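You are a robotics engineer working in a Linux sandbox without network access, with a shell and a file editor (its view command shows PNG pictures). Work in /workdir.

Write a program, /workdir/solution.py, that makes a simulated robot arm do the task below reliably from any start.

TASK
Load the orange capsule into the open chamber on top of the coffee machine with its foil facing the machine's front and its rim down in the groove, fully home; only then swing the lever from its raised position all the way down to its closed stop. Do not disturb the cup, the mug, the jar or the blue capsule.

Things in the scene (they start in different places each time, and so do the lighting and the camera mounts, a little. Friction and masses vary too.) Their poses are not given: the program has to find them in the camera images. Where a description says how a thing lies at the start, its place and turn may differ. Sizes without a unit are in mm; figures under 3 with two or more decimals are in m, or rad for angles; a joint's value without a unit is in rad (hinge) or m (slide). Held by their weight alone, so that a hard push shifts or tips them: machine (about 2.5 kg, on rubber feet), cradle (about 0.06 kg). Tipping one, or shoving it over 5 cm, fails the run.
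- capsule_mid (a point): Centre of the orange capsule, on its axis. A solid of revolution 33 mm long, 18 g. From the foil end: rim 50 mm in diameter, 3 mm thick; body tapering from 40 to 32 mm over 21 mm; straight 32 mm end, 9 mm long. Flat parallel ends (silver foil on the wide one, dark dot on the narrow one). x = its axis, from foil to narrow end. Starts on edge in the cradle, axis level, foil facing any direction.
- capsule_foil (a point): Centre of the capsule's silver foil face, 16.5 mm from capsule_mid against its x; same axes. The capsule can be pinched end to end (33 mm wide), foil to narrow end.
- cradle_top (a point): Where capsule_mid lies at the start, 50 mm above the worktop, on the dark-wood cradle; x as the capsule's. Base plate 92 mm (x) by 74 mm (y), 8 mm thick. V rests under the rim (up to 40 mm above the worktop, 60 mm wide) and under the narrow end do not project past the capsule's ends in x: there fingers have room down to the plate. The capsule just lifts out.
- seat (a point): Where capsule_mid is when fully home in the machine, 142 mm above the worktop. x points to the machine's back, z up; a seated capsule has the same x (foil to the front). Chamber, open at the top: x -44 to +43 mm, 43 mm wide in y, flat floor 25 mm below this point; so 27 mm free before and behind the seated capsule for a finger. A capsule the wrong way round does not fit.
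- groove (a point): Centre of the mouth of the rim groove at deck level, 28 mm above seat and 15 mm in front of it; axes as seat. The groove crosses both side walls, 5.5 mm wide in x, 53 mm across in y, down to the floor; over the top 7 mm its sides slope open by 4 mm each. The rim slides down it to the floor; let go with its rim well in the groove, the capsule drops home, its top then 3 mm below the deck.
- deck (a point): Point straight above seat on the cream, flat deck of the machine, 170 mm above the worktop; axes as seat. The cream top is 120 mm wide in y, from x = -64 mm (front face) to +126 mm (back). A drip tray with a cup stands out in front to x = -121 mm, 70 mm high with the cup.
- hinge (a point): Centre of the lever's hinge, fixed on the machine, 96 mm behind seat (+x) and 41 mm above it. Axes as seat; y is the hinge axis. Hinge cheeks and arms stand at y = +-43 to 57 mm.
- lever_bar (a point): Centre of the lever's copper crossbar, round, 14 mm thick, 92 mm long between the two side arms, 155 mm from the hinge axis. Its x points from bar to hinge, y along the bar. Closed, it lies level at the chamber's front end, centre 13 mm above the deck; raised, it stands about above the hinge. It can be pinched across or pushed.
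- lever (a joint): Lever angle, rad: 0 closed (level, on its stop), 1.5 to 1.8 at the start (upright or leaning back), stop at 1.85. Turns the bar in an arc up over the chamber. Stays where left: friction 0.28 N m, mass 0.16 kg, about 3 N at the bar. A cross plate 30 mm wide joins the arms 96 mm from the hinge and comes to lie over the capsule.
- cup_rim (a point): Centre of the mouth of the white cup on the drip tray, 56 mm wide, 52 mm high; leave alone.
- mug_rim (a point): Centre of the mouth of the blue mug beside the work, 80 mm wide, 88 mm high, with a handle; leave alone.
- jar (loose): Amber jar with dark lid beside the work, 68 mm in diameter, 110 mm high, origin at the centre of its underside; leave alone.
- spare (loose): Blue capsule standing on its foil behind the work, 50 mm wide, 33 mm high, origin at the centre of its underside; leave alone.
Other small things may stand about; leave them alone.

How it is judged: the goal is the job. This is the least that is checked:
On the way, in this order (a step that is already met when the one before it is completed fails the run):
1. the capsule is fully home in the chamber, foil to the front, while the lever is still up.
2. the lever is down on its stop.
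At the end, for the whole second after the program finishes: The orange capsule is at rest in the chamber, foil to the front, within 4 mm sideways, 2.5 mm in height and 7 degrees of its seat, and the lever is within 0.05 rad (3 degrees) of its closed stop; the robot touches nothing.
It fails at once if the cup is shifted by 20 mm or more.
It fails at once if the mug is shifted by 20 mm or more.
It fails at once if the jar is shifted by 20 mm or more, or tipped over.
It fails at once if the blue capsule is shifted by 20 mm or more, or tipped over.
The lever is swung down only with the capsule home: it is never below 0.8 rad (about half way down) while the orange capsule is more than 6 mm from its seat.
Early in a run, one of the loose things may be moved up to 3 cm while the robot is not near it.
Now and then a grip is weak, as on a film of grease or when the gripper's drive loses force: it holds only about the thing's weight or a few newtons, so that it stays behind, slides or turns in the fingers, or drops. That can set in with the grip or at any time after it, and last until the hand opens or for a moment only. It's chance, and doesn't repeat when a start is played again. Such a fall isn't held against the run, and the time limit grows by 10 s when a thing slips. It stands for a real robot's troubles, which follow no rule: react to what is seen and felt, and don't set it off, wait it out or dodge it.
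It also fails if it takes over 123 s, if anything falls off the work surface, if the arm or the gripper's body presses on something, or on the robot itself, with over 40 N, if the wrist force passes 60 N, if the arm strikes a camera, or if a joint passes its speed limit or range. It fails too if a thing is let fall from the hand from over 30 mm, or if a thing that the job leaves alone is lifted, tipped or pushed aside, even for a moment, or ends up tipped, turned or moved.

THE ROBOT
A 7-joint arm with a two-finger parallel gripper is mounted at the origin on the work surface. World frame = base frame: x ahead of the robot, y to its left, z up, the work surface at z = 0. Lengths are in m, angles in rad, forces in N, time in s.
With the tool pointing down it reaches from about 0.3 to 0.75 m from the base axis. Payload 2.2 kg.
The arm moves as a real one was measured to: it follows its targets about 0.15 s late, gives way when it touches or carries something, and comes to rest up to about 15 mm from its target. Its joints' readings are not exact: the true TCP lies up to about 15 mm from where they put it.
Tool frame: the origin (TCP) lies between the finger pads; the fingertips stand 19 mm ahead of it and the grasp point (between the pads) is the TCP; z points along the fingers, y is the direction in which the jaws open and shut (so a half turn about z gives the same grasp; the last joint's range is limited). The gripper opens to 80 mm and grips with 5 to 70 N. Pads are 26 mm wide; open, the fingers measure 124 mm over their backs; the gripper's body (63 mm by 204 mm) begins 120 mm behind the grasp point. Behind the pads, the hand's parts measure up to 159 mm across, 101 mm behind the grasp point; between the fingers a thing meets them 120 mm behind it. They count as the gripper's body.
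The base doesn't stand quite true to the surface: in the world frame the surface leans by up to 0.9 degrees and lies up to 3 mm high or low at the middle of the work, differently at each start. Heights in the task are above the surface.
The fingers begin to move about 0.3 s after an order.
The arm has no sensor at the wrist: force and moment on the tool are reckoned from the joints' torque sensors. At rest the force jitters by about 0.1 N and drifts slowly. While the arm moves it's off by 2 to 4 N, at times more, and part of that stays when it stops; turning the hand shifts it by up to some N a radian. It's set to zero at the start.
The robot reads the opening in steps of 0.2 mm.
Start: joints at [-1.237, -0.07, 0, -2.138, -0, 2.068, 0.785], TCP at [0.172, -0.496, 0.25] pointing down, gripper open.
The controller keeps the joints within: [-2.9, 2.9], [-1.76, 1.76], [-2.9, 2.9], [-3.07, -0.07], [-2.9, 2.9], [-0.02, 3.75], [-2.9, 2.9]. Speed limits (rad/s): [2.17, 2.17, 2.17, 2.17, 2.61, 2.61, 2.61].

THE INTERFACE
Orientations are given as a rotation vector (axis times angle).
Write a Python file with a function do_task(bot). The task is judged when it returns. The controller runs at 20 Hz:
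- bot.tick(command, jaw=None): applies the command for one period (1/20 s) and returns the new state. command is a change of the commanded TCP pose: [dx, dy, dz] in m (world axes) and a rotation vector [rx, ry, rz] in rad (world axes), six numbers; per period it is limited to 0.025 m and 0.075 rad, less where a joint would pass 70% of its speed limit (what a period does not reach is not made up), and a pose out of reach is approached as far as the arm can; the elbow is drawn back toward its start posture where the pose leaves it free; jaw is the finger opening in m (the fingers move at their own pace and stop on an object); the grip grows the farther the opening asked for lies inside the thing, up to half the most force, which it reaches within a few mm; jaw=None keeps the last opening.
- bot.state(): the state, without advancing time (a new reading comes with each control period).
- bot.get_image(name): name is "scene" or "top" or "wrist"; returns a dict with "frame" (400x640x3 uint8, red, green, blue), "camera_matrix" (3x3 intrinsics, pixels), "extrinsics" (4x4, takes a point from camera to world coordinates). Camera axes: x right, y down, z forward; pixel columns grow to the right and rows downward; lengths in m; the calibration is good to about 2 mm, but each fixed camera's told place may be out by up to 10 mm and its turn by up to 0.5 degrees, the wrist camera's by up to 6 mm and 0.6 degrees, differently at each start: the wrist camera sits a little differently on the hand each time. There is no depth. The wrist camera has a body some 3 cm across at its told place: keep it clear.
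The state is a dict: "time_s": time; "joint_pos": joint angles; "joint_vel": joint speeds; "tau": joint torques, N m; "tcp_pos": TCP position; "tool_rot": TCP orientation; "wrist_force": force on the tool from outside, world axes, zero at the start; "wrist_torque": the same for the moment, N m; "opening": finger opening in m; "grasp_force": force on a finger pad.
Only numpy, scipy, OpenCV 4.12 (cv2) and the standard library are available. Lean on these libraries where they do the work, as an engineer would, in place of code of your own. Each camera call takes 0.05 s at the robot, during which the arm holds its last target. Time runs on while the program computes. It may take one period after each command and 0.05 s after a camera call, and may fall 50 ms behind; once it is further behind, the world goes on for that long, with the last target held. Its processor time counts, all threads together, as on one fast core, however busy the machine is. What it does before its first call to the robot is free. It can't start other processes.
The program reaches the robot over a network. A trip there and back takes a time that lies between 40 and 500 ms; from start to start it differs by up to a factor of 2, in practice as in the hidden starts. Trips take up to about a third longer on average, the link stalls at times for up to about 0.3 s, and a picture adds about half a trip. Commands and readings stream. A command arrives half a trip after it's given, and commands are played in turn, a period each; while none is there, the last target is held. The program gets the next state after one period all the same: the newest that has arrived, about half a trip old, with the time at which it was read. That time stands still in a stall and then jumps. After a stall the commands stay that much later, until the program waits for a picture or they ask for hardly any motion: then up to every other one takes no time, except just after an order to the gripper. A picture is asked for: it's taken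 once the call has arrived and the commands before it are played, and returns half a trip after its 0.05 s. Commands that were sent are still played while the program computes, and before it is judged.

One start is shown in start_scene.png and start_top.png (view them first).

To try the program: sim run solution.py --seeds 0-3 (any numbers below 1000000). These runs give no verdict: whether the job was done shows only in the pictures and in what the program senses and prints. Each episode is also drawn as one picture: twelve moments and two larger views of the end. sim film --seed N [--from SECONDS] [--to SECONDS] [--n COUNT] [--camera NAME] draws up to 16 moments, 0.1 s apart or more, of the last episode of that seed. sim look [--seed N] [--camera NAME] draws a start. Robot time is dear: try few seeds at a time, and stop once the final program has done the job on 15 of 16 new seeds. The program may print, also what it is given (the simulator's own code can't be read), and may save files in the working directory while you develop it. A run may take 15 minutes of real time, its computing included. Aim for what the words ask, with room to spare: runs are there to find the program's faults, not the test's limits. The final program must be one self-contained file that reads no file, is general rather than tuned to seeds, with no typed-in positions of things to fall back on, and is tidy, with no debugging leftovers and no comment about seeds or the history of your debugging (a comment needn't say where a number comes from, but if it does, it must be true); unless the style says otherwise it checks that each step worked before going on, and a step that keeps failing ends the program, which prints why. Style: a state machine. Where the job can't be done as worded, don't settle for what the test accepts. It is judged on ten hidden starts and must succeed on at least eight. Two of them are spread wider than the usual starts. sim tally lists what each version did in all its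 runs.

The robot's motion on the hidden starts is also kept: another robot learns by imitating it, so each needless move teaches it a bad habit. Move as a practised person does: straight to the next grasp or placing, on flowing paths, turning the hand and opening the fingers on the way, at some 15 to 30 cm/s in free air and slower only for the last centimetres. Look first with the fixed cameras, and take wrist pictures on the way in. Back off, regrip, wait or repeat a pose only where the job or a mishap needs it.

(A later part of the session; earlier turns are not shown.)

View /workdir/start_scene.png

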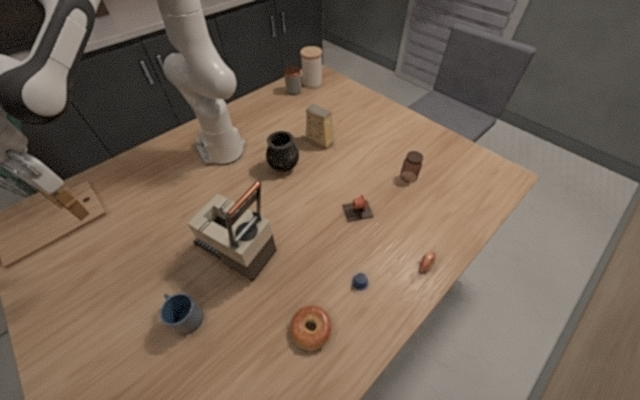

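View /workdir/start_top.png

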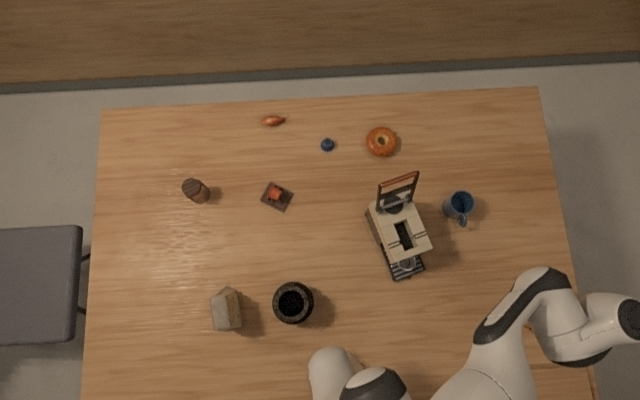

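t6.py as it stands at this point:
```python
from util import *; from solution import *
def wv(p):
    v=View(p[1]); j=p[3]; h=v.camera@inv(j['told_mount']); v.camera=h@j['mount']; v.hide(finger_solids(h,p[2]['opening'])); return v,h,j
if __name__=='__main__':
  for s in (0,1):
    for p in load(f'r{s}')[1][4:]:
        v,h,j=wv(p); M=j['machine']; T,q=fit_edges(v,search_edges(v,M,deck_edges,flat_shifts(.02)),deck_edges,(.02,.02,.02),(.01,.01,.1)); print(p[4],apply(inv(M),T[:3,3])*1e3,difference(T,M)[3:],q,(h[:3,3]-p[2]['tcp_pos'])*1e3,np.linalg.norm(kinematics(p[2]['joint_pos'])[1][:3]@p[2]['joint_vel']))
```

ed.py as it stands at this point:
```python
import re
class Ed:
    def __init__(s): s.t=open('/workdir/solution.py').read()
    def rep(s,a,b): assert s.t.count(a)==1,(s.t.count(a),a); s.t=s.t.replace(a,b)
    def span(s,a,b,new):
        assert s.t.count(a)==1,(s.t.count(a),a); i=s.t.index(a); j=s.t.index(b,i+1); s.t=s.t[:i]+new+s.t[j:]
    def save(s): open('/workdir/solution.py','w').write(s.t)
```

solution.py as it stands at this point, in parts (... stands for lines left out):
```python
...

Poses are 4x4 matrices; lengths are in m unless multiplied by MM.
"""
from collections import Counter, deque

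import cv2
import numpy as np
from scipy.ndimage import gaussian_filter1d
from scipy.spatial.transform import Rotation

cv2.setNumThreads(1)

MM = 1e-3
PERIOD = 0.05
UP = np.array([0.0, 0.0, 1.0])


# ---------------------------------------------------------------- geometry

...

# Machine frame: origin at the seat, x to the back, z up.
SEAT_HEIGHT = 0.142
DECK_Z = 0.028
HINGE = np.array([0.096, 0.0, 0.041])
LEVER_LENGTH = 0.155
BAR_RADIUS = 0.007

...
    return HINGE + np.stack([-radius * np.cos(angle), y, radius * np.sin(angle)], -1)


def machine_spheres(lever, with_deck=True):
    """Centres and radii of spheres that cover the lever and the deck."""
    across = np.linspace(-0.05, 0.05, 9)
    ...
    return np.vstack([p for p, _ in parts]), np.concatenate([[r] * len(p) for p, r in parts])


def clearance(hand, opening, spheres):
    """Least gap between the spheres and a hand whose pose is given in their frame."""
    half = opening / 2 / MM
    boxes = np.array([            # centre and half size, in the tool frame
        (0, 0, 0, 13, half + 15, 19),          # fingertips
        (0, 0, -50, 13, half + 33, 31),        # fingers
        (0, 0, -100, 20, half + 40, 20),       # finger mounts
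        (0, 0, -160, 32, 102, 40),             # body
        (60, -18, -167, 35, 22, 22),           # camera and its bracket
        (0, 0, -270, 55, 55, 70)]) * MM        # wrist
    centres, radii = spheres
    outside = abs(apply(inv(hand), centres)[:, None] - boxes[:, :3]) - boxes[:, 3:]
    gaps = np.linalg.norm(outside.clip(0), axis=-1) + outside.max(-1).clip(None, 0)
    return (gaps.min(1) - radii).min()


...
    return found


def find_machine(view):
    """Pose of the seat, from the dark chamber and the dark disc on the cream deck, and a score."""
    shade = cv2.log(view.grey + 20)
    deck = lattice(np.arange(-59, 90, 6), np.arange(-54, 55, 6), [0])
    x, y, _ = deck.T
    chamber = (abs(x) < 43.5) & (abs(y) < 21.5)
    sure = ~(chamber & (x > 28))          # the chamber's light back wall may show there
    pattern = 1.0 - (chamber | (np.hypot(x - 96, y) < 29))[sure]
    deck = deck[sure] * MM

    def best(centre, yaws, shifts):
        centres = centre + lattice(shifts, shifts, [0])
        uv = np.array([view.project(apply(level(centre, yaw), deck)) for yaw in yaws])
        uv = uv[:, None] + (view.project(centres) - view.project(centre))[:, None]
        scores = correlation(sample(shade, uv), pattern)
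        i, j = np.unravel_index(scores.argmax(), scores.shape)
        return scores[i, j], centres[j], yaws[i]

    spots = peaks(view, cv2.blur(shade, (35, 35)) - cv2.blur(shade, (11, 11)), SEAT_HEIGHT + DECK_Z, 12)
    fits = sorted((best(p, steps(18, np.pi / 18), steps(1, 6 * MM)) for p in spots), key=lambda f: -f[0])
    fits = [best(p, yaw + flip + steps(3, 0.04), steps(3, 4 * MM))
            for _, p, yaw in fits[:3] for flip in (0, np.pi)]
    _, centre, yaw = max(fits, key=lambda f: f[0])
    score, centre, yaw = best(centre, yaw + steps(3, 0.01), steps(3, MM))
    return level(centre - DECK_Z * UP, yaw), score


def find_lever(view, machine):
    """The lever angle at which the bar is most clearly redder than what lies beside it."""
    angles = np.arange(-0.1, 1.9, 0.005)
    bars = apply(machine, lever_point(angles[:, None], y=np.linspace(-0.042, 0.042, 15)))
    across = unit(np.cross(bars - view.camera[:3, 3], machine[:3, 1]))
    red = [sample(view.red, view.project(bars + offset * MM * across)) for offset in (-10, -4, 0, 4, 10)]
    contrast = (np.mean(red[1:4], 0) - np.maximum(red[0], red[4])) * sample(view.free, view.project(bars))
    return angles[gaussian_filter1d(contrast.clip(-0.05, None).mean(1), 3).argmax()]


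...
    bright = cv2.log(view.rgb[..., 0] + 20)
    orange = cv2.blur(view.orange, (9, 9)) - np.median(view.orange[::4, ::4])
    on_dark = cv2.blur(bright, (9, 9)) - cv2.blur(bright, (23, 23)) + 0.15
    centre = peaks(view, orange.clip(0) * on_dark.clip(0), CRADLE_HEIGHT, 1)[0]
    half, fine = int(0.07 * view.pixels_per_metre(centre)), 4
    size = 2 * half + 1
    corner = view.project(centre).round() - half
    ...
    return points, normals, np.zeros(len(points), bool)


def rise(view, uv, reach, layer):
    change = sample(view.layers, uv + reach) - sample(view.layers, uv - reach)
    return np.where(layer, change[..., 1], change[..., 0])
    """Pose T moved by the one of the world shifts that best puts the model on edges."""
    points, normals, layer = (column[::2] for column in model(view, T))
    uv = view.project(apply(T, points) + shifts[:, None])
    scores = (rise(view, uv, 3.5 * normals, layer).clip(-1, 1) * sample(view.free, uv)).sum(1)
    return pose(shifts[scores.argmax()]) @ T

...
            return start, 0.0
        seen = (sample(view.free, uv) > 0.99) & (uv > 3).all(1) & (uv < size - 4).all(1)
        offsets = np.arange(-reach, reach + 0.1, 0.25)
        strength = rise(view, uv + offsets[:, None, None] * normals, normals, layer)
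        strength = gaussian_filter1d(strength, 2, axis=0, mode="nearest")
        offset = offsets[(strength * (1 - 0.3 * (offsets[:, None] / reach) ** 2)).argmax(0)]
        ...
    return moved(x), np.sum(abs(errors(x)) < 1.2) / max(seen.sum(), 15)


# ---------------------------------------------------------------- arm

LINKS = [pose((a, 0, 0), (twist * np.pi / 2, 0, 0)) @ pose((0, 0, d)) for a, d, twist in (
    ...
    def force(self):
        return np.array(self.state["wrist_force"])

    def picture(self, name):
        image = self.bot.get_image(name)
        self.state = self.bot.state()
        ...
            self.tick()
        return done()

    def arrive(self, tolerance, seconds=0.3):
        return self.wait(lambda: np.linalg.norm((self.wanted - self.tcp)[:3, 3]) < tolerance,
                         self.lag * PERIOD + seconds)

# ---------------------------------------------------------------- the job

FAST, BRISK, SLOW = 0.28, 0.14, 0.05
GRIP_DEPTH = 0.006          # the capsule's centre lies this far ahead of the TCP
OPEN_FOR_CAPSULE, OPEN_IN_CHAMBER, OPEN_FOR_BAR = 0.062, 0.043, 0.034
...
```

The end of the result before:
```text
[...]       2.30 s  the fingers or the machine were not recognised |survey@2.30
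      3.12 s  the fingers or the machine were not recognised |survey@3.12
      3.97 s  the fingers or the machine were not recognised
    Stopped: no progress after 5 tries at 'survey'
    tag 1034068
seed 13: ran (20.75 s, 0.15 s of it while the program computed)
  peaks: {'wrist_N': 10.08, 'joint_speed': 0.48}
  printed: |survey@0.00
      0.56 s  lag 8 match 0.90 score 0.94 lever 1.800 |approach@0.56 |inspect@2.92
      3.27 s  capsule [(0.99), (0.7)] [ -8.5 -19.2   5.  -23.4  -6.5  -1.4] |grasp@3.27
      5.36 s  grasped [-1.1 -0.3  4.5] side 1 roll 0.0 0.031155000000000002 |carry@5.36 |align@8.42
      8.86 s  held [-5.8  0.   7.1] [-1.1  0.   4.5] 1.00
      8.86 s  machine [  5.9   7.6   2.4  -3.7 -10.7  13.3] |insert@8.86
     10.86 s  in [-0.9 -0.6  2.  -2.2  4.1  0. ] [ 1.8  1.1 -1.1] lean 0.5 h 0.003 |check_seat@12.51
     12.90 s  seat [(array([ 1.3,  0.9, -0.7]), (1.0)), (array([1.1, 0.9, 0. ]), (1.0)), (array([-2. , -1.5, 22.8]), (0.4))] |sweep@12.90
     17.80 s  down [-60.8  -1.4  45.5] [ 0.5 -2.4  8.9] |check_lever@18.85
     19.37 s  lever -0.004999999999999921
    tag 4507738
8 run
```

```bash
cd /workdir; python3 - <<'E'
from t6 import *
ims=[]
for s in (7,8,10):
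    pics=load(f'r{s}')[1]
    v,h,j=wv(pics[4]); M=pics[5][3]['machine']
    ims.append(overlay(v,M,capsule_edges,5,127,79))
    v.rgb=np.repeat((-v.layers[...,1:]*70+20),3,2); ims.append(overlay(v,M,capsule_edges,5,127,79))
    v.rgb=np.repeat((v.red[...,None]*300),3,2); ims.append(overlay(v,M,capsule_edges,5,127,79))
v=View(load('s12')['top']); sh=cv2.log(v.grey+20); f=load('s12')['top']['frame'].copy()
for i,p in enumerate(peaks(v,cv2.blur(sh,(35,35))-cv2.blur(sh,(11,11)),.17,12)): cv2.circle(f,tuple(v.project(p).astype(int)),1,(0,255,0))
ims+=[cv2.resize(f[210:310,180:340],None,fx=4,fy=4),load('r7')[1][5][1]['frame'],load('r6')[1][2][1]['frame']]
grid(ims,3)
E
```

View /workdir/m.png

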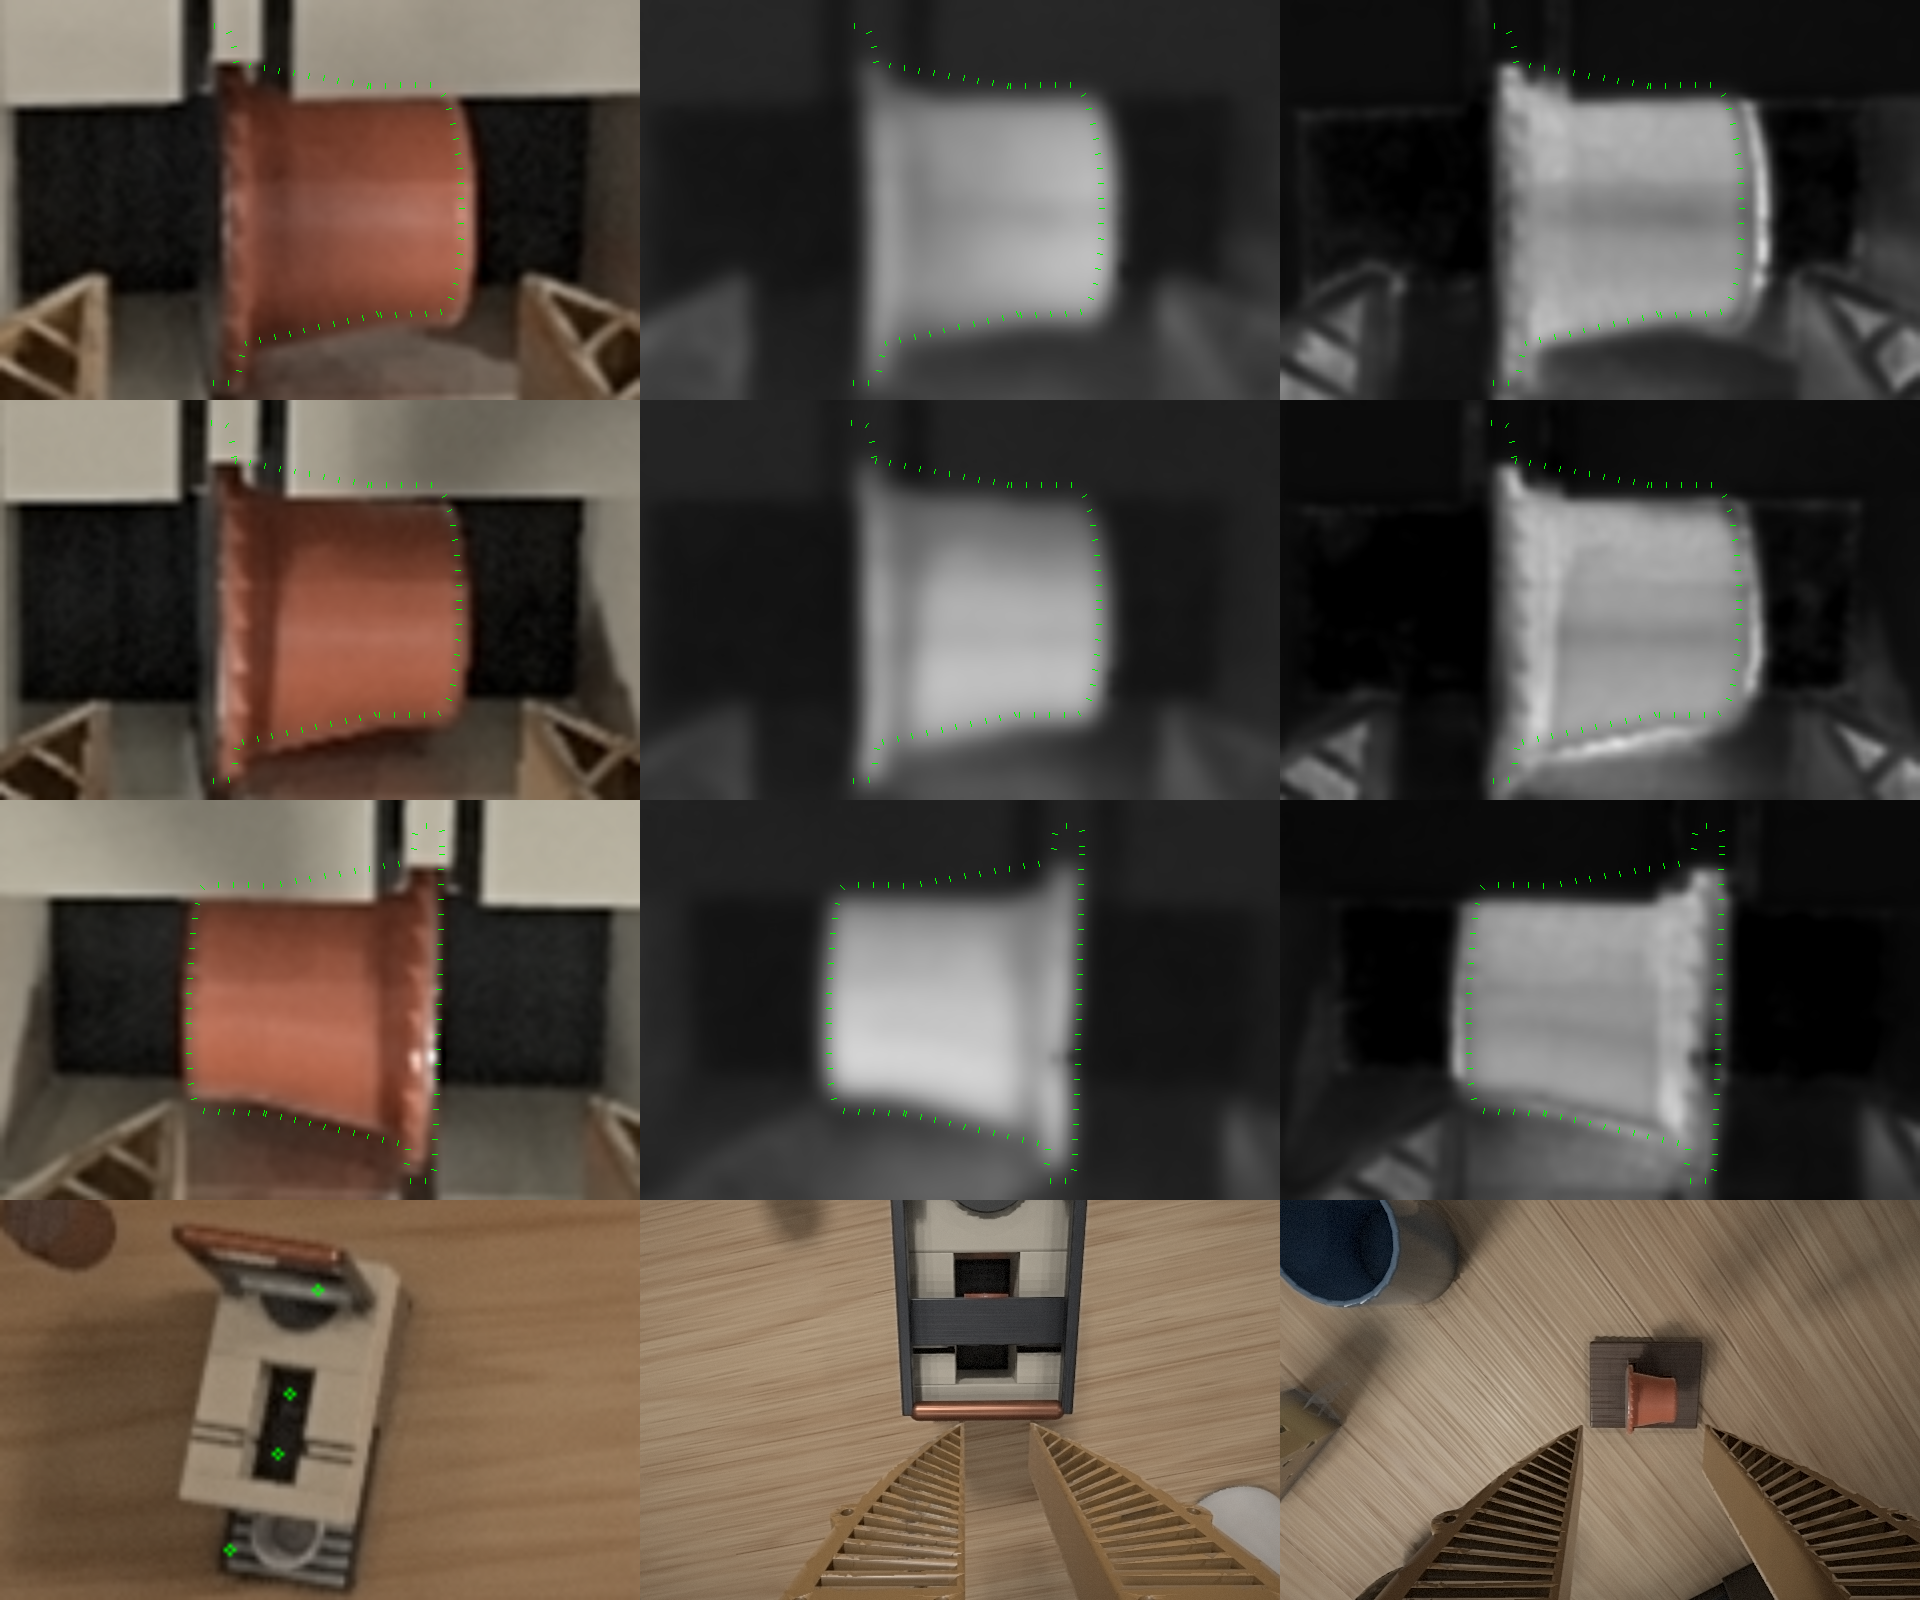

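```bash
cd /workdir; python3 - <<'E'
from ed import *
e=Ed()
e.span("def find_machine","def find_lever",'''def find_machine(view):
    """Pose of the seat, from the dark chamber and the dark disc on the cream deck, and a score."""
    shade = cv2.log(view.grey + 20)
    deck = lattice(np.arange(-59, 90, 6), np.arange(-54, 55, 6), [0]) * MM

    def over_chamber(points):
        return (abs(points[:, 0]) < 0.0435) & (abs(points[:, 1]) < 0.0215)

    def pattern(T):
        rays = deck - apply(inv(T), view.camera[:3, 3])
        floor = over_chamber(deck - rays / rays[:, 2:] * CHAMBER_DEPTH)      # else a lighter wall shows
        disc = np.hypot(deck[:, 0] - HINGE[0], deck[:, 1]) < 0.029
        return 1 - over_chamber(deck) * np.where(floor, 1, 0.3) - 0.7 * disc

    def best(centre, yaws, along, across):
        fits = []
        for yaw in yaws:
            T = level(centre, yaw)
            centres = apply(T, lattice(along, across, [0]))
            uv = view.project(apply(T, deck)) + (view.project(centres) - view.project(centre))[:, None]
            scores = correlation(sample(shade, uv), pattern(T))
            fits.append((scores.max(), centres[scores.argmax()], yaw))
        return max(fits, key=first)

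    dark_spot = cv2.GaussianBlur(shade, (0, 0), 12) - cv2.GaussianBlur(shade, (0, 0), 5)
    fits = [best(spot, steps(15, np.pi / 15), steps(2, 9 * MM), steps(1, 7 * MM))
            for spot in peaks(view, dark_spot, SEAT_HEIGHT + DECK_Z, 10)]
    fits = [best(centre, yaw + flip + steps(3, 0.04), steps(4, 4 * MM), steps(2, 4 * MM))
            for _, centre, yaw in sorted(fits, key=first)[-3:] for flip in (0, np.pi)]
    _, centre, yaw = max(fits, key=first)
    score, centre, yaw = best(centre, yaw + steps(3, 0.01), steps(3, MM), steps(3, MM))
    return level(centre - DECK_Z * UP, yaw), score


''')
e.rep("DECK_Z = 0.028\n","DECK_Z = 0.028\nCHAMBER_DEPTH = 0.053\n")
e.rep("from collections import Counter, deque\n","from collections import Counter, deque\nfrom operator import itemgetter\n")
e.rep("UP = np.array([0.0, 0.0, 1.0])\n","UP = np.array([0.0, 0.0, 1.0])\nfirst, second = itemgetter(0), itemgetter(1)\n")
e.rep("    return angles[gaussian_filter1d(contrast.clip(-0.05, None).mean(1), 3).argmax()]","    contrast = gaussian_filter1d(contrast.clip(-0.05, None).mean(1), 3)\n    return angles[contrast.argmax()], contrast.max()")
e.rep("than what lies beside it.","than what lies beside it, and by how much.")
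e.span("def machine_spheres","def clearance",'''def lever_solid(angle, radii, ys):
    """Corners of a part of the lever, as thick as the bar."""
    corners = lever_point(angle, *lattice(radii, ys).T)
    normal = BAR_RADIUS * np.array([np.sin(angle), 0, np.cos(angle)])
    return np.vstack([corners + normal, corners - normal])


def spheres(centres, radius):
    """Obstacles are rows of centre and radius."""
    return np.insert(centres, 3, radius, 1)


def lever_spheres(machine, angle):
    across = np.linspace(-0.05, 0.05, 9)
    parts = [([LEVER_LENGTH], across, BAR_RADIUS),                  # bar
             ((0.083, 0.096, 0.109), across, 0.004),                # cross plate
             (np.arange(0, 0.15, 0.02), (-0.05, 0.05), 0.008)]      # arms
    return np.vstack([spheres(apply(machine, lever_point(angle, *lattice(radii, ys).T)), thickness)
                      for radii, ys, thickness in parts])


def housing_spheres(machine, heights):
    points = lattice(np.linspace(-0.064, 0.126, 11), np.linspace(-0.06, 0.06, 7), heights)
    in_chamber = (abs(points[:, 0]) < 0.044) & (abs(points[:, 1]) < 0.021)
    return spheres(apply(machine, points[~in_chamber]), 0)


def capsule_pose(position, yaw, rise):
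    """A capsule whose narrow end points along yaw and rises above the level by an angle."""
    return level(position, yaw) @ pose(rotvec=(0, -rise, 0))


def resting_height(capsule):
    return -(RINGS @ capsule[2, :3]).min()


''')
e.rep('''def clearance(hand, opening, spheres):
    """Least gap between the spheres and a hand whose pose is given in their frame."""''','''def clearance(hand, opening, obstacles):
    """Least gap between the hand and the obstacles."""''')
e.rep("        (0, 0, 0, 13, half + 15, 19),          # fingertips\n","        (0, -half - 7, 0, 13, 7, 19),          # fingertips\n        (0, half + 7, 0, 13, 7, 19),\n")
e.rep("    centres, radii = spheres\n","")
e.rep("inv(hand), centres)","inv(hand), obstacles[:, :3])")
e.rep("- radii).min()","- obstacles[:, 3]).min()")
e.rep("def rise(view","def layer_step(view"); e.rep("(rise(view, uv, 3.5","(layer_step(view, uv, 3.5"); e.rep("= rise(view","= layer_step(view")
e.rep("# ---------------------------------------------------------------- arm",'''# ---------------------------------------------------------------- a capsule gone astray

def orange_patches(view):
    """Centre, mask and orangeness of each patch of the capsule's colour."""
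    excess = view.orange - np.median(view.orange[::4, ::4])
    mask = (excess > 0.33) & (view.layers[..., 1] < -1.1) & (view.free > 0)
    mask = cv2.morphologyEx(mask.astype(np.uint8), cv2.MORPH_CLOSE, np.ones((3, 3)))
    count, labels, stats, centres = cv2.connectedComponentsWithStats(mask)
    return [(centres[i], labels == i, excess[labels == i].mean())
            for i in range(1, count) if stats[i, cv2.CC_STAT_AREA] > 12]


def fit_loose_capsule(view, patch, floor):
    """Pose and quality of a capsule lying anyhow on or a little above a floor, from its orange patch."""
    centre, mask, _ = patch

    def drawn(T):
        shape = view.silhouette([apply(T, part) for part in CAPSULE_PARTS])
        if foil_shows(view, T):
            shape[view.silhouette([apply(T, RINGS[0] * (1, 0.93, 0.93))]) > 0] = 0
        return shape * (view.free > 0)

    def overlap(T):
        shape = drawn(T) > 0
        return np.count_nonzero(shape & mask) / np.count_nonzero(shape | mask)

    def centred(yaw, rise, raised):
        z = floor + raised + resting_height(capsule_pose((0, 0, 0), yaw, rise))
        T = capsule_pose(view.at_height(centre, z), yaw, rise)
        m = cv2.moments(drawn(T))
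        if m["m00"]:
            T[:3, 3] += T[:3, 3] - view.at_height((m["m10"] / m["m00"], m["m01"] / m["m00"]), z)
        return T

    attitudes = np.radians([(0, 90), (0, -90), *lattice(range(0, 360, 30), (-50, -17, 10, 45))])
    starts = sorted((centred(*attitude, raised) for attitude in attitudes for raised in (0, 0.025)), key=overlap)
    fits = [fit_edges(view, T, capsule_edges, [0.005] * 3, (0.01, 0.2, 0.2)) for T in starts[-8:]]
    return max(fits, key=lambda fit: fit[1] + 2 * overlap(fit[0]))


def bystander_spheres(view, machine, cradle):
    """Whatever else is not of the worktop's colour in a fixed camera, taken to be as tall as the jar."""
    view.hide([apply(machine, lattice((-0.145, 0.15), (-0.08, 0.08), (-SEAT_HEIGHT, DECK_Z))),
               apply(machine, lattice((0.06, 0.16), (-0.075, 0.075), (DECK_Z, 0.21)))])
    points = lattice(np.arange(0.2, 0.85, 0.02), np.arange(-0.55, 0.55, 0.02), [0.05])
    uv = view.project(points)
    red = sample(cv2.blur(view.red, (5, 5)), uv)
    odd = (abs(red - np.median(red)) > 0.08) & (sample(view.free, uv) > 0.99)
    odd &= np.linalg.norm(points - cradle[:3, 3], axis=1) > 0.08
    return spheres(np.vstack([points[odd] + dz * UP for dz in (-0.035, 0.005, 0.045)]), 0.015)


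# ---------------------------------------------------------------- arm''')
e.t=e.t[:e.t.index("FAST, BRISK")]+'''FAST, BRISK, SLOW = 0.28, 0.16, 0.05
GRIP_DEPTH = 0.006              # the capsule's centre lies at least this far ahead of the TCP
SQUEEZE = 0.008                 # the fingers are sent this far inside what they pinch
OPEN_IN_CHAMBER = 0.043
OPEN_FOR_BAR = 0.034
LOOK_DISTANCE = 0.11
HOVER = (-0.03, 0.0, 0.08)      # the rim's centre while the chamber is looked at
MOST_TRIES = 5
MOST_LOOKS = 12
TIME_LIMIT = 115


class Failure(Exception):
    """The job can't go on."""


def backed_off(hand, distance):
    return hand @ pose((0, 0, -distance))


def flat_shifts(span):
    return lattice(*[steps(round(span / 0.003), 0.003)] * 2, [0])


def pinching(point, jaw_axis, roll):
    """Hand pose with its y along jaw_axis, rolled about it from as nearly down as can be."""
    z = unit(jaw_axis * jaw_axis[2] - UP)
    hand = pose(point)
    hand[:3, :3] = np.c_[np.cross(jaw_axis, z), jaw_axis, z]
    return hand @ pose(rotvec=(0, roll, 0))


COMPASS = [np.array([np.cos(a), np.sin(a), 0]) for a in np.radians(range(0, 360, 20))]


class Job:
    """A state machine: each state is a method that returns the next one.

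    survey > approach > inspect > grasp > carry > align > insert > check_seat > sweep > check_lever
    After a mishap: search (capsule lost), lay_down (held other than end to end), press_home (left high).
    """

    def __init__(self, bot):
        self.arm = Arm(bot)
        self.home = self.arm.tcp
        self.visits = Counter()
        self.told_mount = self.mount = None      # the wrist camera on the hand: as told, as measured
        self.first_view = None                   # the top camera's view of the undisturbed scene
        self.machine = self.cradle = self.capsule = self.lever = self.bystanders = None
        self.floor = 0.0                         # height of the surface under the capsule
        self.side = 1                            # +1 if tool y runs along the capsule's x, else -1
        self.across = None                       # tool y for a capsule that stands on an end
        self.roll = None                         # about tool y at the grasp; None until planned
        self.held = np.array([0, 0, GRIP_DEPTH])     # the capsule's centre in the tool frame
        self.pressed_to = None                   # where the fingertips stopped on the bar

    def run(self):
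        state = self.survey
        while state:
            name = state.__name__
            self.visits[name] += 1
            if self.visits[name] > (MOST_LOOKS if state in (self.approach, self.inspect) else MOST_TRIES):
                raise Failure(f"'{name}' keeps having to be repeated")
            if self.arm.state["time_s"] > TIME_LIMIT:
                raise Failure(f"out of time before '{name}'")
            self.say(name)
            state = state()

    def say(self, text):
        print(f"{self.arm.state['time_s']:6.2f} s  {text}")

    # ---- sensing

    @property
    def standing(self):
        return abs(self.capsule[2, 0]) > 0.8

    @property
    def width(self):
        """Of the capsule where it is pinched: end to end, or across its upper end if it stands."""
        if not self.standing:
            return CAPSULE_LENGTH
        return 0.032 if self.capsule[2, 0] > 0 else 0.050

    @property
    def open_width(self):
        """Less room is left round a sloping capsule, to keep the lower finger off the floor."""
        return self.width + (0.028 if self.standing or abs(self.capsule[2, 0]) < 0.15 else 0.018)

    def dropped(self):
        return self.arm.opening < self.width - 0.6 * SQUEEZE

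    def wrist_view(self):
        view = self.arm.picture("wrist")
        hand = view.camera @ inv(self.told_mount)
        view.camera = hand @ self.mount
        view.hide(finger_solids(hand, self.arm.opening))
        return view

    def measure_machine(self, view, span):
        start = search_edges(view, self.machine, deck_edges, flat_shifts(span))
        start = level(start[:3, 3], heading(start))
        machine, quality = fit_edges(view, start, deck_edges, [min(span, 0.012)] * 3, (0.01, 0.01, 0.1))
        self.say(f"machine {difference(machine, self.machine) / MM} {quality:.2f}")  # DEV
        if quality > 0.6:
            self.machine = machine
        return quality > 0.6

    def measure_cradled(self, view):
        start = search_edges(view, self.cradle, cradled_edges, flat_shifts(0.06))
        fits = []
        for flip in (0, np.pi):
            both, _ = fit_edges(view, start @ level((0, 0, 0), flip), cradled_edges,
                                (0.02, 0.02, 0.01), (0.01, 0.01, 0.2))
            fits.append(fit_edges(view, both, capsule_edges, (0.002, 0.002, 0.0005), (0.01, 0.01, 0.01)))
        capsule, quality = max(fits, key=second)
        self.say(f"capsule {[round(f[1], 2) for f in fits]} {difference(capsule, self.capsule) / MM}")  # DEV
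        return capsule if quality > 0.7 else None

    def measure_held(self, view):
        """Update where the capsule sits between the fingers; it may have slid."""
        hand = view.camera @ inv(self.mount)
        sideways = np.outer(steps(8, 2 * MM), hand[:3, 0])
        fits = []
        for slid in (0, 0.01, 0.02, -0.01):
            start = hand @ level(self.held + slid * UP, self.side * np.pi / 2)
            fits.append(fit_edges(view, search_edges(view, start, capsule_edges, sideways), capsule_edges,
                                  (0.0005, 0.01, 0.01), (0.01, 0.01, 0.01)))
            if fits[-1][1] > 0.85:
                break
        capsule, quality = max(fits, key=second)
        self.say(f"held {apply(inv(hand), capsule[:3, 3]) / MM} {self.held / MM} {quality:.2f}")  # DEV
        if quality > 0.55:
            self.held = apply(inv(hand), capsule[:3, 3]) * (1, 0, 1)
            view.hide([apply(capsule, part) for part in CAPSULE_PARTS])
        return quality > 0.55

    def spot_capsule(self, view):
        """(Patch, position, floor height) of the likeliest capsule in any camera's view, or None."""
        view.hide([apply(self.machine, lever_solid(self.lever + d, (0.135, 0.175), (-0.07, 0.07)))
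                   for d in steps(2, 0.07)])
        was_orange = cv2.dilate(self.first_view.orange, np.ones((15, 15))) - np.median(self.first_view.orange)
        worktop, deck = self.cradle[2, 3] - CRADLE_HEIGHT, self.machine[2, 3] + DECK_Z
        spots = []
        for patch in orange_patches(view):
            centre, mask, orangeness = patch
            x, y, _ = apply(inv(self.machine), view.at_height(centre, deck + 0.01))
            floor = deck if -0.064 < x < 0.1 and abs(y) < 0.06 else worktop
            point = view.at_height(centre, floor + 0.02)
            size = np.sqrt(mask.sum()) / view.pixels_per_metre(point)
            is_new = (floor == deck or np.linalg.norm(point - self.cradle[:3, 3]) < 0.1
                      or sample(was_orange, self.first_view.project([point]))[0] < 0.3)
            if is_new and 0.012 < size < 0.06 and 0.2 < np.hypot(*point[:2]) < 0.85:
                spots.append((orangeness * min(size, 0.03), (patch, point, floor)))
        return max(spots, key=first)[1] if spots else None

    def measure_loose(self, view):
        spot = self.spot_capsule(view)
        if spot is None:
            return None
        patch, _, self.floor = spot
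        capsule, quality = fit_loose_capsule(view, patch, self.floor)
        self.say(f"loose {capsule[:3, 3] / MM} rise {np.degrees(np.arcsin(capsule[2, 0])):.0f} yaw {np.degrees(heading(capsule)):.0f} gap {(capsule[2, 3] - self.floor - resting_height(capsule)) / MM:.1f} {quality:.2f}")  # DEV
        return capsule if quality > 0.5 else None

    # ---- planning

    def obstacles(self):
        """The usual ways pass above all but the machine's top; those after a mishap may not."""
        found = [lever_spheres(self.machine, self.lever), housing_spheres(self.machine, (DECK_Z, -0.01))]
        if self.visits["search"] or self.visits["lay_down"]:
            tray = lattice((-0.12, -0.1, -0.08), steps(2, 0.025), np.array((0.02, 0.065)) - SEAT_HEIGHT)
            found += [housing_spheres(self.machine, (-0.05, -0.09, -0.125)),
                      spheres(apply(self.machine, tray), 0.005), self.bystanders]
        return np.vstack(found)

    def at_machine(self, point, lean=0.0):
        """Hand pose at a point of the machine, jaws along its x, leaning to its front."""
        return self.machine @ pose(point, (0, -lean, 0)) @ from_waypoint((0, 0, 0, 0, 0, self.side * np.pi / 2))

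    def rim_at(self, point, lean):
        return self.at_machine(point, lean) @ pose(-self.held - (0, self.side * RIM_X, 0))

    def hover_pose(self):
        return self.rim_at(HOVER, self.plan_insertion()[0])

    def pushing(self, corner):
        """Hand pose, jaws along the bar, with the fingertips' front corners at a point of the machine."""
        return self.machine @ from_waypoint((*corner + (FINGER_SIDE, 0, FINGERTIP), 0, 0, 0))

    def plan_sweep(self):
        """Way of the fingertips' front corners: the fingers' sides draw the bar forward, the corners
        ride over it, and the tips press it down."""
        angles = np.linspace(max(self.lever, 0.05), 0, 24)
        behind = BAR_RADIUS * np.sin(angles) - np.interp(angles, (0.35, 0.95), (FINGER_SIDE, 0))
        above = BAR_RADIUS * np.cos(angles) - np.interp(angles, (0.95, 1.5), (0, 0.013))
        return lever_point(angles) + np.c_[behind, 0 * angles, above]

    def plan_insertion(self):
        """The least lean at which the hand clears the lever, and the height above home
        at which the rim, leaning so, has used up its play in the groove."""
        lever = lever_spheres(self.machine, self.lever)
        for lean in np.radians(np.arange(0.5, 11, 0.5)):
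            engaged = 0.0024 / np.tan(lean)
            height = 0.003 if engaged > 0.026 else 0.034 - engaged
            hand = self.rim_at((RIM_X, 0, height), lean)
            if all(clearance(backed_off(hand, d), OPEN_IN_CHAMBER, lever) > 0.005 for d in (0, 0.03)):
                break
        return lean, height

    def grasp_pose(self):
        centre, axis = self.capsule[:3, 3], self.capsule[:3, 0]
        if self.standing:
            return backed_off(pinching(centre + 0.012 * np.sign(axis[2]) * axis, self.across, self.roll), 0.011)
        hand = pinching(centre, self.side * axis, self.roll)
        tips = apply(hand, lattice(steps(1, FINGER_SIDE), steps(1, self.open_width / 2), [FINGERTIP]))
        too_low = self.floor + 0.004 - tips[:, 2].min()
        return backed_off(hand, np.clip(too_low / -hand[2, 2], GRIP_DEPTH, 0.015))

    def effort(self, hand, obstacles, afterwards=None):
        """(Cost, clearance) of a hand pose with the way in to it: turning and tight gaps cost."""
        gap = min(clearance(backed_off(hand, d), self.open_width, obstacles) for d in (0, 0.04, 0.08, 0.11))
        q = joints_for(hand) if gap > -0.01 else None
        if q is None or joints_for(backed_off(hand, LOOK_DISTANCE)) is None:
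            return np.inf, gap
        turning = 0.7 * np.linalg.norm(q[4:] - self.arm.q[4:])
        if afterwards is not None:
            turning += abs(afterwards[6] - q[6])
        return turning + 400 * max(0.008 - gap, 0) + 30 * max(0.03 - gap, 0), gap

    def plan_grasp(self):
        """Choose the way round and the roll of the hand: within the joints' range at the capsule
        and at the machine, clear of everything, and with the least turning."""
        obstacles = self.obstacles()
        self.held = np.array([0, 0, GRIP_DEPTH])
        options = [(np.inf, self.side, None, None)]
        if self.standing:
            for self.across, self.roll in product(COMPASS, (np.pi / 4, -np.pi / 4)):
                options.append((self.effort(self.grasp_pose(), obstacles)[0], self.side, self.across, self.roll))
        else:
            for self.side in (1, -1):
                at_chamber = joints_for(self.hover_pose())
                if at_chamber is None:
                    continue
                for self.roll in np.radians((0, 10, -10, 20, -20, 30, -30, 40, -40)):
                    cost, gap = self.effort(self.grasp_pose(), obstacles, at_chamber)
                    options.append((cost + 4 * abs(self.roll), self.side, None, self.roll))
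                    if np.isfinite(cost) and gap > 0.008:
                        break
        cost, self.side, self.across, self.roll = min(options, key=first)
        if not np.isfinite(cost):
            raise Failure("the hand can't get at the capsule where it lies")

    def route(self, start, end, load=0.0):
        """Legs of the shortest way from start to end on which the hand, and a load that
        reaches this far from the TCP, stay clear."""
        obstacles = self.obstacles()

        def gap(w):
            to_load = np.linalg.norm(obstacles[:, :3] - w[:3], axis=1).min() - load
            return min(clearance(from_waypoint(w), self.arm.opening, obstacles), to_load)

        a, b = to_waypoint(start), to_waypoint(end)
        ends = [(w[:3], gap(w) - 0.004) for w in (a, b)]

        def shortfalls(way):
            for p, q in zip(way, way[1:]):
                count = int(max(np.linalg.norm((q - p)[:3]) / 0.025, np.linalg.norm((q - p)[3:]) / 0.25)) + 2
                for w in np.linspace(q, p, count):
                    yield min(0.04, *(g + 0.15 * np.linalg.norm(w[:3] - at) for at, g in ends)) - gap(w)

        ways = [np.array([a, b])]
        heights = self.machine[2, 3] + np.array([0.03, 0.085, 0.11, 0.15, 0.2, 0.27])
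        for shares in ([0.3], [0.5], [0.7], [0.85], [0.1, 0.7], [0.5, 0.95], [0, 1]):
            for height, forward in lattice(heights, (0, 0.05, 0.1)):
                vias = a + np.outer(shares, b - a)
                vias[:, :3] -= forward * self.machine[:3, 0]
                vias[:, 2] = np.maximum(vias[:, 2], height)
                if forward == 0 or np.hypot(vias[:, 0], vias[:, 1]).min() > 0.3:
                    ways.append(np.vstack([a, vias, b]))
        ways.sort(key=lambda way: np.linalg.norm(np.diff(way[:, :3], axis=0), axis=1).sum())
        for slack in (0, 0.015):
            for way in ways:
                if all(short <= slack for short in shortfalls(way)):
                    return [(from_waypoint(w), FAST) for w in way[1:]]
        raise Failure("there is no clear way for the hand")

    def resisted(self, newtons):
        """A stop condition: the upward force on the hand has grown by this much."""
        free = self.arm.force[2]
        return lambda: self.arm.force[2] - free > newtons

    def let_go(self, opening):
        arm = self.arm
        arm.jaw, closed = opening, arm.opening
        if not arm.wait(lambda: arm.opening > min(closed + 0.002, opening - 0.001), 3):
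            raise Failure("the fingers don't open")
        arm.touching = False

    # ---- states

    def survey(self):
        arm = self.arm
        top = self.first_view = arm.picture("top")
        asked = arm.state["time_s"]
        wrist = arm.picture("wrist")
        arm.set_lag(picture_time=arm.state["time_s"] - asked)
        self.told_mount = inv(arm.tcp) @ wrist.camera
        self.mount, match = calibrate_wrist_camera(wrist, self.told_mount, arm.opening)
        if match < 0.6:
            self.say("the fingers' ribs were not recognised: using the wrist camera's told place")
            self.mount = self.told_mount
        self.machine, score = find_machine(top)
        self.capsule = self.cradle = find_cradled_capsule(top)
        if score < 0.7 or self.capsule is None:
            self.say("the machine or the capsule was not found")
            return self.survey
        self.lever = find_lever(top, self.machine, 1.4)[0]
        self.bystanders = bystander_spheres(top, self.machine, self.cradle)
        self.say(f"lag {arm.lag} match {match:.2f} score {score:.2f} lever {self.lever:.3f}")  # DEV
        return self.approach

    def approach(self):
        self.plan_grasp()
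        self.arm.jaw = self.open_width
        self.arm.follow(self.route(self.arm.wanted, backed_off(self.grasp_pose(), LOOK_DISTANCE)))
        return self.inspect

    def inspect(self):
        view = self.wrist_view()
        near_cradle = np.linalg.norm((self.capsule - self.cradle)[:2, 3]) < 0.06
        capsule = self.measure_cradled(view) if near_cradle else None
        if capsule is not None:
            if not self.visits["align"]:     # the top camera's error is much the same at the machine
                self.machine[:3, 3] += (capsule - self.cradle)[:3, 3]
            self.cradle = capsule
        else:
            capsule = self.measure_loose(view)
        if capsule is None:
            self.say("the capsule is not where it was expected")
            return self.search
        as_planned = (self.roll is not None and capsule[:3, 0] @ self.capsule[:3, 0] > 0.9
                      and np.linalg.norm((capsule - self.capsule)[:3, 3]) < 0.07)
        self.capsule = capsule
        return self.grasp if as_planned and self.standing == (self.across is not None) else self.approach

    def grasp(self):
        arm = self.arm
        hand = self.grasp_pose()
        legs = [(backed_off(hand, 0.06), FAST), (backed_off(hand, 0.012), BRISK), (hand, SLOW)]
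        if arm.follow(legs, stop=self.resisted(12), then_jaw=self.width - SQUEEZE):
            arm.wait(lambda: arm.state["grasp_force"] > 20 or arm.opening < self.width + 0.001, 2.5)
        self.say(f"grasped {apply(inv(arm.tcp), self.capsule[:3, 3]) / MM} side {self.side} roll {self.roll:.2f} {arm.opening:.4f}")  # DEV
        if abs(arm.opening - self.width) > 0.005:
            self.say("the fingers did not close on the capsule")
            self.let_go(self.open_width)
            arm.follow([(backed_off(hand, LOOK_DISTANCE), BRISK)])
            return self.inspect
        self.held = apply(inv(arm.tcp), self.capsule[:3, 3]) * (1, 0, 1)
        return self.lay_down if self.standing else self.carry

    def carry(self):
        lifted = pose(0.06 * UP) @ self.arm.wanted
        legs = [(lifted, 0.2), *self.route(lifted, self.hover_pose(), load=0.032)]
        return self.align if self.arm.follow(legs, stop=self.dropped) else self.search

    def align(self):
        view = self.wrist_view()
        if self.dropped():
            return self.search
        if not self.measure_held(view):
            self.say("the capsule doesn't sit squarely in the fingers")
            return self.lay_down
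        if not self.measure_machine(view, 0.05):
            self.say("the chamber was not recognised")
            self.arm.follow([(backed_off(self.arm.wanted, 0.02), BRISK)])
            return self.align
        return self.insert

    def insert(self):
        arm = self.arm
        lean, height = self.plan_insertion()
        mouth = self.rim_at((RIM_X - 0.013 * np.tan(lean), 0, 0.044), lean)
        bottom = self.rim_at((RIM_X - max(height - 0.008, 0) / 2 * np.tan(lean), 0, height), lean)
        resisted = self.resisted(9)
        arm.follow([(backed_off(mouth, 0.02), BRISK), (mouth, SLOW), (bottom, SLOW)],
                   stop=lambda: self.dropped() or resisted())
        arm.touching = True
        arm.arrive(0.004)
        reached = apply(inv(self.machine) @ arm.tcp, self.held)[2]
        self.say(f"in {(inv(self.machine)[:3, :3] @ difference(arm.tcp, bottom).reshape(2, 3).T).T.ravel() / MM} lean {np.degrees(lean):.1f} h {height:.3f} reached {reached:.4f}")  # DEV
        stuck = reached > 0.029 and not self.dropped()
        if stuck:
            self.say("the rim did not go down the groove")
            arm.touching = False
        else:
            self.let_go(OPEN_IN_CHAMBER)
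        arm.follow([(mouth, BRISK), (self.rim_at(HOVER, lean), 0.2)])
        return self.align if stuck else self.check_seat

    def check_seat(self):
        view = self.wrist_view()
        self.measure_machine(view, 0.012 if self.visits["insert"] else 0.05)
        view.hide([apply(self.machine, lattice((-0.064, 0.06), self.side * np.array((0.0215, 0.06)), [DECK_Z]))])
        for height in (0, 0.012, 0.024, 0.036):
            capsule, quality = fit_edges(view, self.machine @ pose(height * UP), capsule_edges,
                                         (0.0012, 0.0015, 0.008), (0.01, 0.06, 0.03))
            x, y, z = apply(inv(self.machine), capsule[:3, 3])
            self.say(f"seat {np.array([x, y, z]) / MM} {quality:.2f}")  # DEV
            if quality > 0.7 and abs(x) < 0.004 and abs(y) < 0.003:
                return self.sweep if z < 0.006 else self.press_home
        self.say("the capsule is not in the groove")
        return self.search

    def sweep(self):
        arm = self.arm
        arm.jaw = OPEN_FOR_BAR
        corners = self.plan_sweep()
        over_bar = lever_point(self.lever) + 0.035 * UP
        legs = []
        turn = to_waypoint(self.pushing(over_bar))[5] - to_waypoint(arm.wanted)[5]
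        if abs(turn) > 0.5:
            legs.append((displaced(self.at_machine((-0.005, 0, 0.14)), np.r_[0, 0, 0, 0.3 * turn * UP]), FAST))
        if self.lever > 0.95:
            legs += [(self.pushing(over_bar - (0.05, 0, 0)), FAST), (self.pushing(over_bar + (0.028, 0, 0)), 0.2),
                     (self.pushing(corners[0] + (0.02, 0, 0)), BRISK)]
        else:
            legs.append((self.pushing(corners[0] + 0.03 * UP), BRISK))
        legs += [(self.pushing(corner), BRISK) for corner in corners[:-1]]
        legs.append((self.pushing(corners[-1] - 0.009 * UP), SLOW))      # past the stop, to press on it
        arm.follow(legs, stop=self.resisted(20))
        arm.touching = True
        arm.wait(lambda: np.abs(arm.state["joint_vel"]).max() < 0.05, arm.lag * PERIOD)
        self.pressed_to = apply(arm.tcp, FINGERTIP * UP)
        self.say(f"down {arm.force}")  # DEV
        arm.follow([(backed_off(arm.wanted, 0.07), BRISK)])
        arm.touching = False
        return self.check_lever

    def check_lever(self):
        view = self.wrist_view()
        angle, contrast = find_lever(view, self.machine, -0.1)
        if contrast > 0.1 and angle < 0.2:
            unhidden = view.free.copy()
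            parts = [((0.081, 0.111), (-0.05, 0.05)), ((0, 0.16), (0.043, 0.057)), ((0, 0.16), (-0.057, -0.043))]
            view.hide([apply(self.machine, lever_solid(angle, *part)) for part in parts])
            self.measure_machine(view, 0.003)
            view.free = unhidden
            angle, contrast = find_lever(view, self.machine, -0.1)
            short = apply(inv(self.machine), self.pressed_to)[2] - HINGE[2] - BAR_RADIUS
            self.say(f"lever {angle:.3f} {contrast:.2f} short {short / MM:.1f}")  # DEV
            if angle < 0.03 or (angle < 0.07 and short < 0.001):
                self.say("done: the capsule is home and the lever is on its stop")
                return None
        self.say("the lever is not down yet")
        if contrast > 0.1:
            self.lever = angle
        return self.sweep

    # ---- states after a mishap

    def search(self):
        """Find the lost capsule with any camera and bring the wrist camera over it."""
        arm = self.arm
        self.let_go(0.06)
        arm.wait(lambda: arm.opening > 0.058, 1)
        for name in ("wrist", "top", "scene"):
            spot = self.spot_capsule(self.wrist_view() if name == "wrist" else arm.picture(name))
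            if spot:
                break
        else:
            self.say("the capsule is out of sight")
            between = to_waypoint(arm.wanted) * (0, 0, 0, 0, 0, 1)
            between[:3] = *(self.machine + self.cradle)[:2, 3] / 2, self.machine[2, 3] + 0.27
            arm.follow(self.route(arm.wanted, from_waypoint(between) if self.visits["search"] % 2 else self.home))
            return self.search
        _, point, self.floor = spot
        self.say(f"spot {name} {point / MM}")  # DEV
        self.capsule, self.roll = pose(point), None
        x, y, _ = apply(inv(self.machine), point)
        if abs(x) < 0.04 and abs(y) < 0.025 and self.visits["check_seat"] < self.visits["carry"]:
            arm.follow(self.route(arm.wanted, self.hover_pose()))        # it may have dropped home
            return self.check_seat
        above = from_waypoint((*point + 0.14 * UP, 0, 0, to_waypoint(arm.wanted)[5]))
        views = [above @ level((0, 0, 0), turn) for turn in steps(4, np.pi / 4)]
        obstacles = self.obstacles()
        arm.follow(self.route(arm.wanted, min(views, key=lambda hand: self.effort(hand, obstacles))))
        return self.inspect

    def lay_down(self):
        """Put the capsule on its side on a free piece of worktop, to be taken afresh end to end."""
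        arm = self.arm
        obstacles = np.vstack([self.obstacles(), spheres(apply(self.cradle, [(0, 0, -0.05)]), 0.06)])
        places = lattice(np.arange(0.3, 0.6, 0.02), np.arange(-0.4, 0.4, 0.02),
                         [self.cradle[2, 3] - CRADLE_HEIGHT + 0.029])
        places = places[abs(np.hypot(places[:, 0], places[:, 1]) - 0.5) < 0.09]
        room = (cdist(places, obstacles[:, :3]) - obstacles[:, 3]).min(1)
        place = places[(room.clip(None, 0.12) - 0.15 * cdist(places, [arm.tcp[:3, 3]])[:, 0]).argmax()]
        roll = -self.roll if self.standing else 0
        hands = [pinching(place, axis, roll) @ pose(-self.held) for axis in COMPASS]
        cost, hand = min(((self.effort(T, obstacles)[0], T) for T in hands), key=first)
        if not np.isfinite(cost):
            raise Failure("there is no room to lay the capsule down")
        lifted, above = pose(0.07 * UP) @ arm.wanted, pose(0.07 * UP) @ hand
        legs = [(lifted, BRISK), *self.route(lifted, above, load=0.05), (pose(0.015 * UP) @ hand, BRISK), (hand, SLOW)]
        if arm.follow(legs, stop=self.dropped):
            arm.arrive(0.004)
            self.let_go(self.open_width)
            upright = from_waypoint((*place + 0.14 * UP, 0, 0, to_waypoint(hand)[5]))
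            arm.follow([(backed_off(hand, 0.06), BRISK), (upright, FAST)])
            self.capsule, self.roll = pose(place), None
            return self.inspect
        return self.search

    def press_home(self):
        """Push a capsule that hangs in the groove down with the closed fingers; feel how far it goes."""
        arm = self.arm
        lean = self.plan_insertion()[0]
        top = np.array([-0.006, 0, 0.0185])          # a point on the seated capsule's body
        hand = backed_off(self.at_machine(top - 0.005 * UP, lean), FINGERTIP)
        arm.jaw = 0.0
        arm.wait(lambda: arm.opening < 0.02, 2)
        arm.follow([(backed_off(hand, 0.055), BRISK), (hand, SLOW)], stop=self.resisted(12))
        arm.touching = True
        arm.arrive(0.003)
        short = apply(inv(self.machine) @ arm.tcp, FINGERTIP * UP)[2] - top[2]
        self.say(f"pressed {short / MM:.1f}")  # DEV
        arm.follow([(backed_off(hand, 0.04), BRISK), (self.hover_pose(), BRISK)], then_jaw=OPEN_IN_CHAMBER)
        arm.touching = False
        if short < 0.002:
            return self.sweep
        arm.wait(lambda: arm.opening > OPEN_IN_CHAMBER - 0.002, 2)
        return self.check_seat


def do_task(bot):
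    try:
        Job(bot).run()
    except Failure as failure:
        print(f"Stopped: {failure}")
'''
e.rep("from operator","from itertools import product\nfrom operator")
e.rep("from scipy.spatial.transform","from scipy.spatial.distance import cdist\nfrom scipy.spatial.transform")
e.rep("def find_lever(view, machine):","def find_lever(view, machine, lowest):"); e.rep("np.arange(-0.1, 1.9","np.arange(lowest, 1.9")
e.rep("    centre = peaks(view, orange.clip(0) * on_dark.clip(0), CRADLE_HEIGHT, 1)[0]\n","    spots = peaks(view, orange.clip(0) * on_dark.clip(0), CRADLE_HEIGHT, 1)\n    if not spots:\n        return None\n    centre = spots[0]\n")
e.span("    def arrive","\n\n# ---",'''    def arrive(self, tolerance):
        return self.wait(lambda: np.linalg.norm((self.wanted - self.tcp)[:3, 3]) < tolerance,
                         self.lag * PERIOD + 0.4)
''')
e.rep("    def picture(self",'''    def set_lag(self, picture_time):
        """A picture takes a period and one and a half trips; the arm itself is 0.15 s or so late."""
        trip = (picture_time - PERIOD) / 1.5
        self.lag = int(np.clip(round((trip + 0.18) / PERIOD), 4, 16))

    def picture(self''')
e.save()
E
python3 - <<'E'
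from t6 import *
import time
o=[]
for s in range(24):
    d=load(f's{s}'); v=View(d['top']); t=time.time(); M,sc=find_machine(v); o.append((*find_lever(v,M,1.4),sc,time.time()-t))
print(np.array(o).T.round(2))
for s in (2,3,4,5,6,7,8,9,10,11,13):
    pics=load(f'r{s}')[1]; v,h,j=wv(pics[2]); C=pics[3][3]['capsule']; ps=orange_patches(v); p=min(ps,key=lambda p:np.linalg.norm(p[0]-v.project(C[:3,3]))); t=time.time()
    T,q=fit_loose_capsule(v,p,C[2,3]-.05); print(s,(T-C)[:3,3]*1e3,np.degrees(np.arccos(T[:3,0]@C[:3,0])).round(1),round(q,2),round(time.time()-t,2),[(int(p[1].sum()),round(float(p[2]),2)) for p in ps])
E
```

```text
[[1.71 1.56 1.52 1.49 1.66 1.76 1.59 1.67 1.69 1.77 1.62 1.75 1.61 1.8  1.54 1.57 1.7  1.61 1.67 1.61 1.77 1.64 1.73 1.66]
 [0.08 0.11 0.14 0.11 0.05 0.08 0.06 0.06 0.04 0.03 0.03 0.05 0.08 0.1  0.12 0.05 0.12 0.09 0.04 0.07 0.07 0.1  0.13 0.1 ]
 [0.96 0.95 0.96 0.91 0.92 0.95 0.93 0.92 0.96 0.96 0.94 0.95 0.95 0.94 0.93 0.91 0.94 0.95 0.95 0.94 0.96 0.93 0.91 0.91]
 [0.09 0.09 0.09 0.09 0.09 0.09 0.09 0.09 0.09 0.09 0.09 0.09 0.09 0.09 0.09 0.09 0.09 0.09 0.09 0.09 0.09 0.09 0.09 0.09]]
2 [ 0.1437 -0.3752 -1.7784] 0.7 1.0 0.11 [(2494, 0.66), (970, 0.5)]
3 [-0.3079 -0.1238  0.1056] 0.9 1.0 0.1 [(2233, 0.68)]
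4 [-0.3141 -0.2036 -0.3404] 1.1 1.0 0.1 [(2287, 0.58)]
5 [-0.4652 -0.0255 -0.157 ] 1.8 1.0 0.1 [(561, 0.43), (2248, 0.66)]
6 [ 0.3421 -1.0341 -1.764 ] 3.3 1.0 0.1 [(2375, 0.65)]
7 [-0.3858  0.4563 -0.5385] 1.5 0.97 0.1 [(2449, 0.6), (17, 0.34)]
8 [ 0.2554 -1.0687 -3.5298] 2.5 1.0 0.1 [(2377, 0.62)]
9 [-0.0939 -0.0968 -0.5546] 0.2 1.0 0.1 [(3321, 0.39), (41, 0.37), (2641, 0.57)]
10 [-1.5916 -0.949  -6.2719] 0.8 1.0 0.1 [(2482, 0.64)]
11 [-0.6442 -0.1808 -0.0377] 1.8 1.0 0.1 [(2338, 0.6)]
13 [-1.7301  1.3146 -6.1967] 3.7 0.99 0.1 [(2424, 0.62), (5739, 0.41), (148, 0.35), (15, 0.34)]
```

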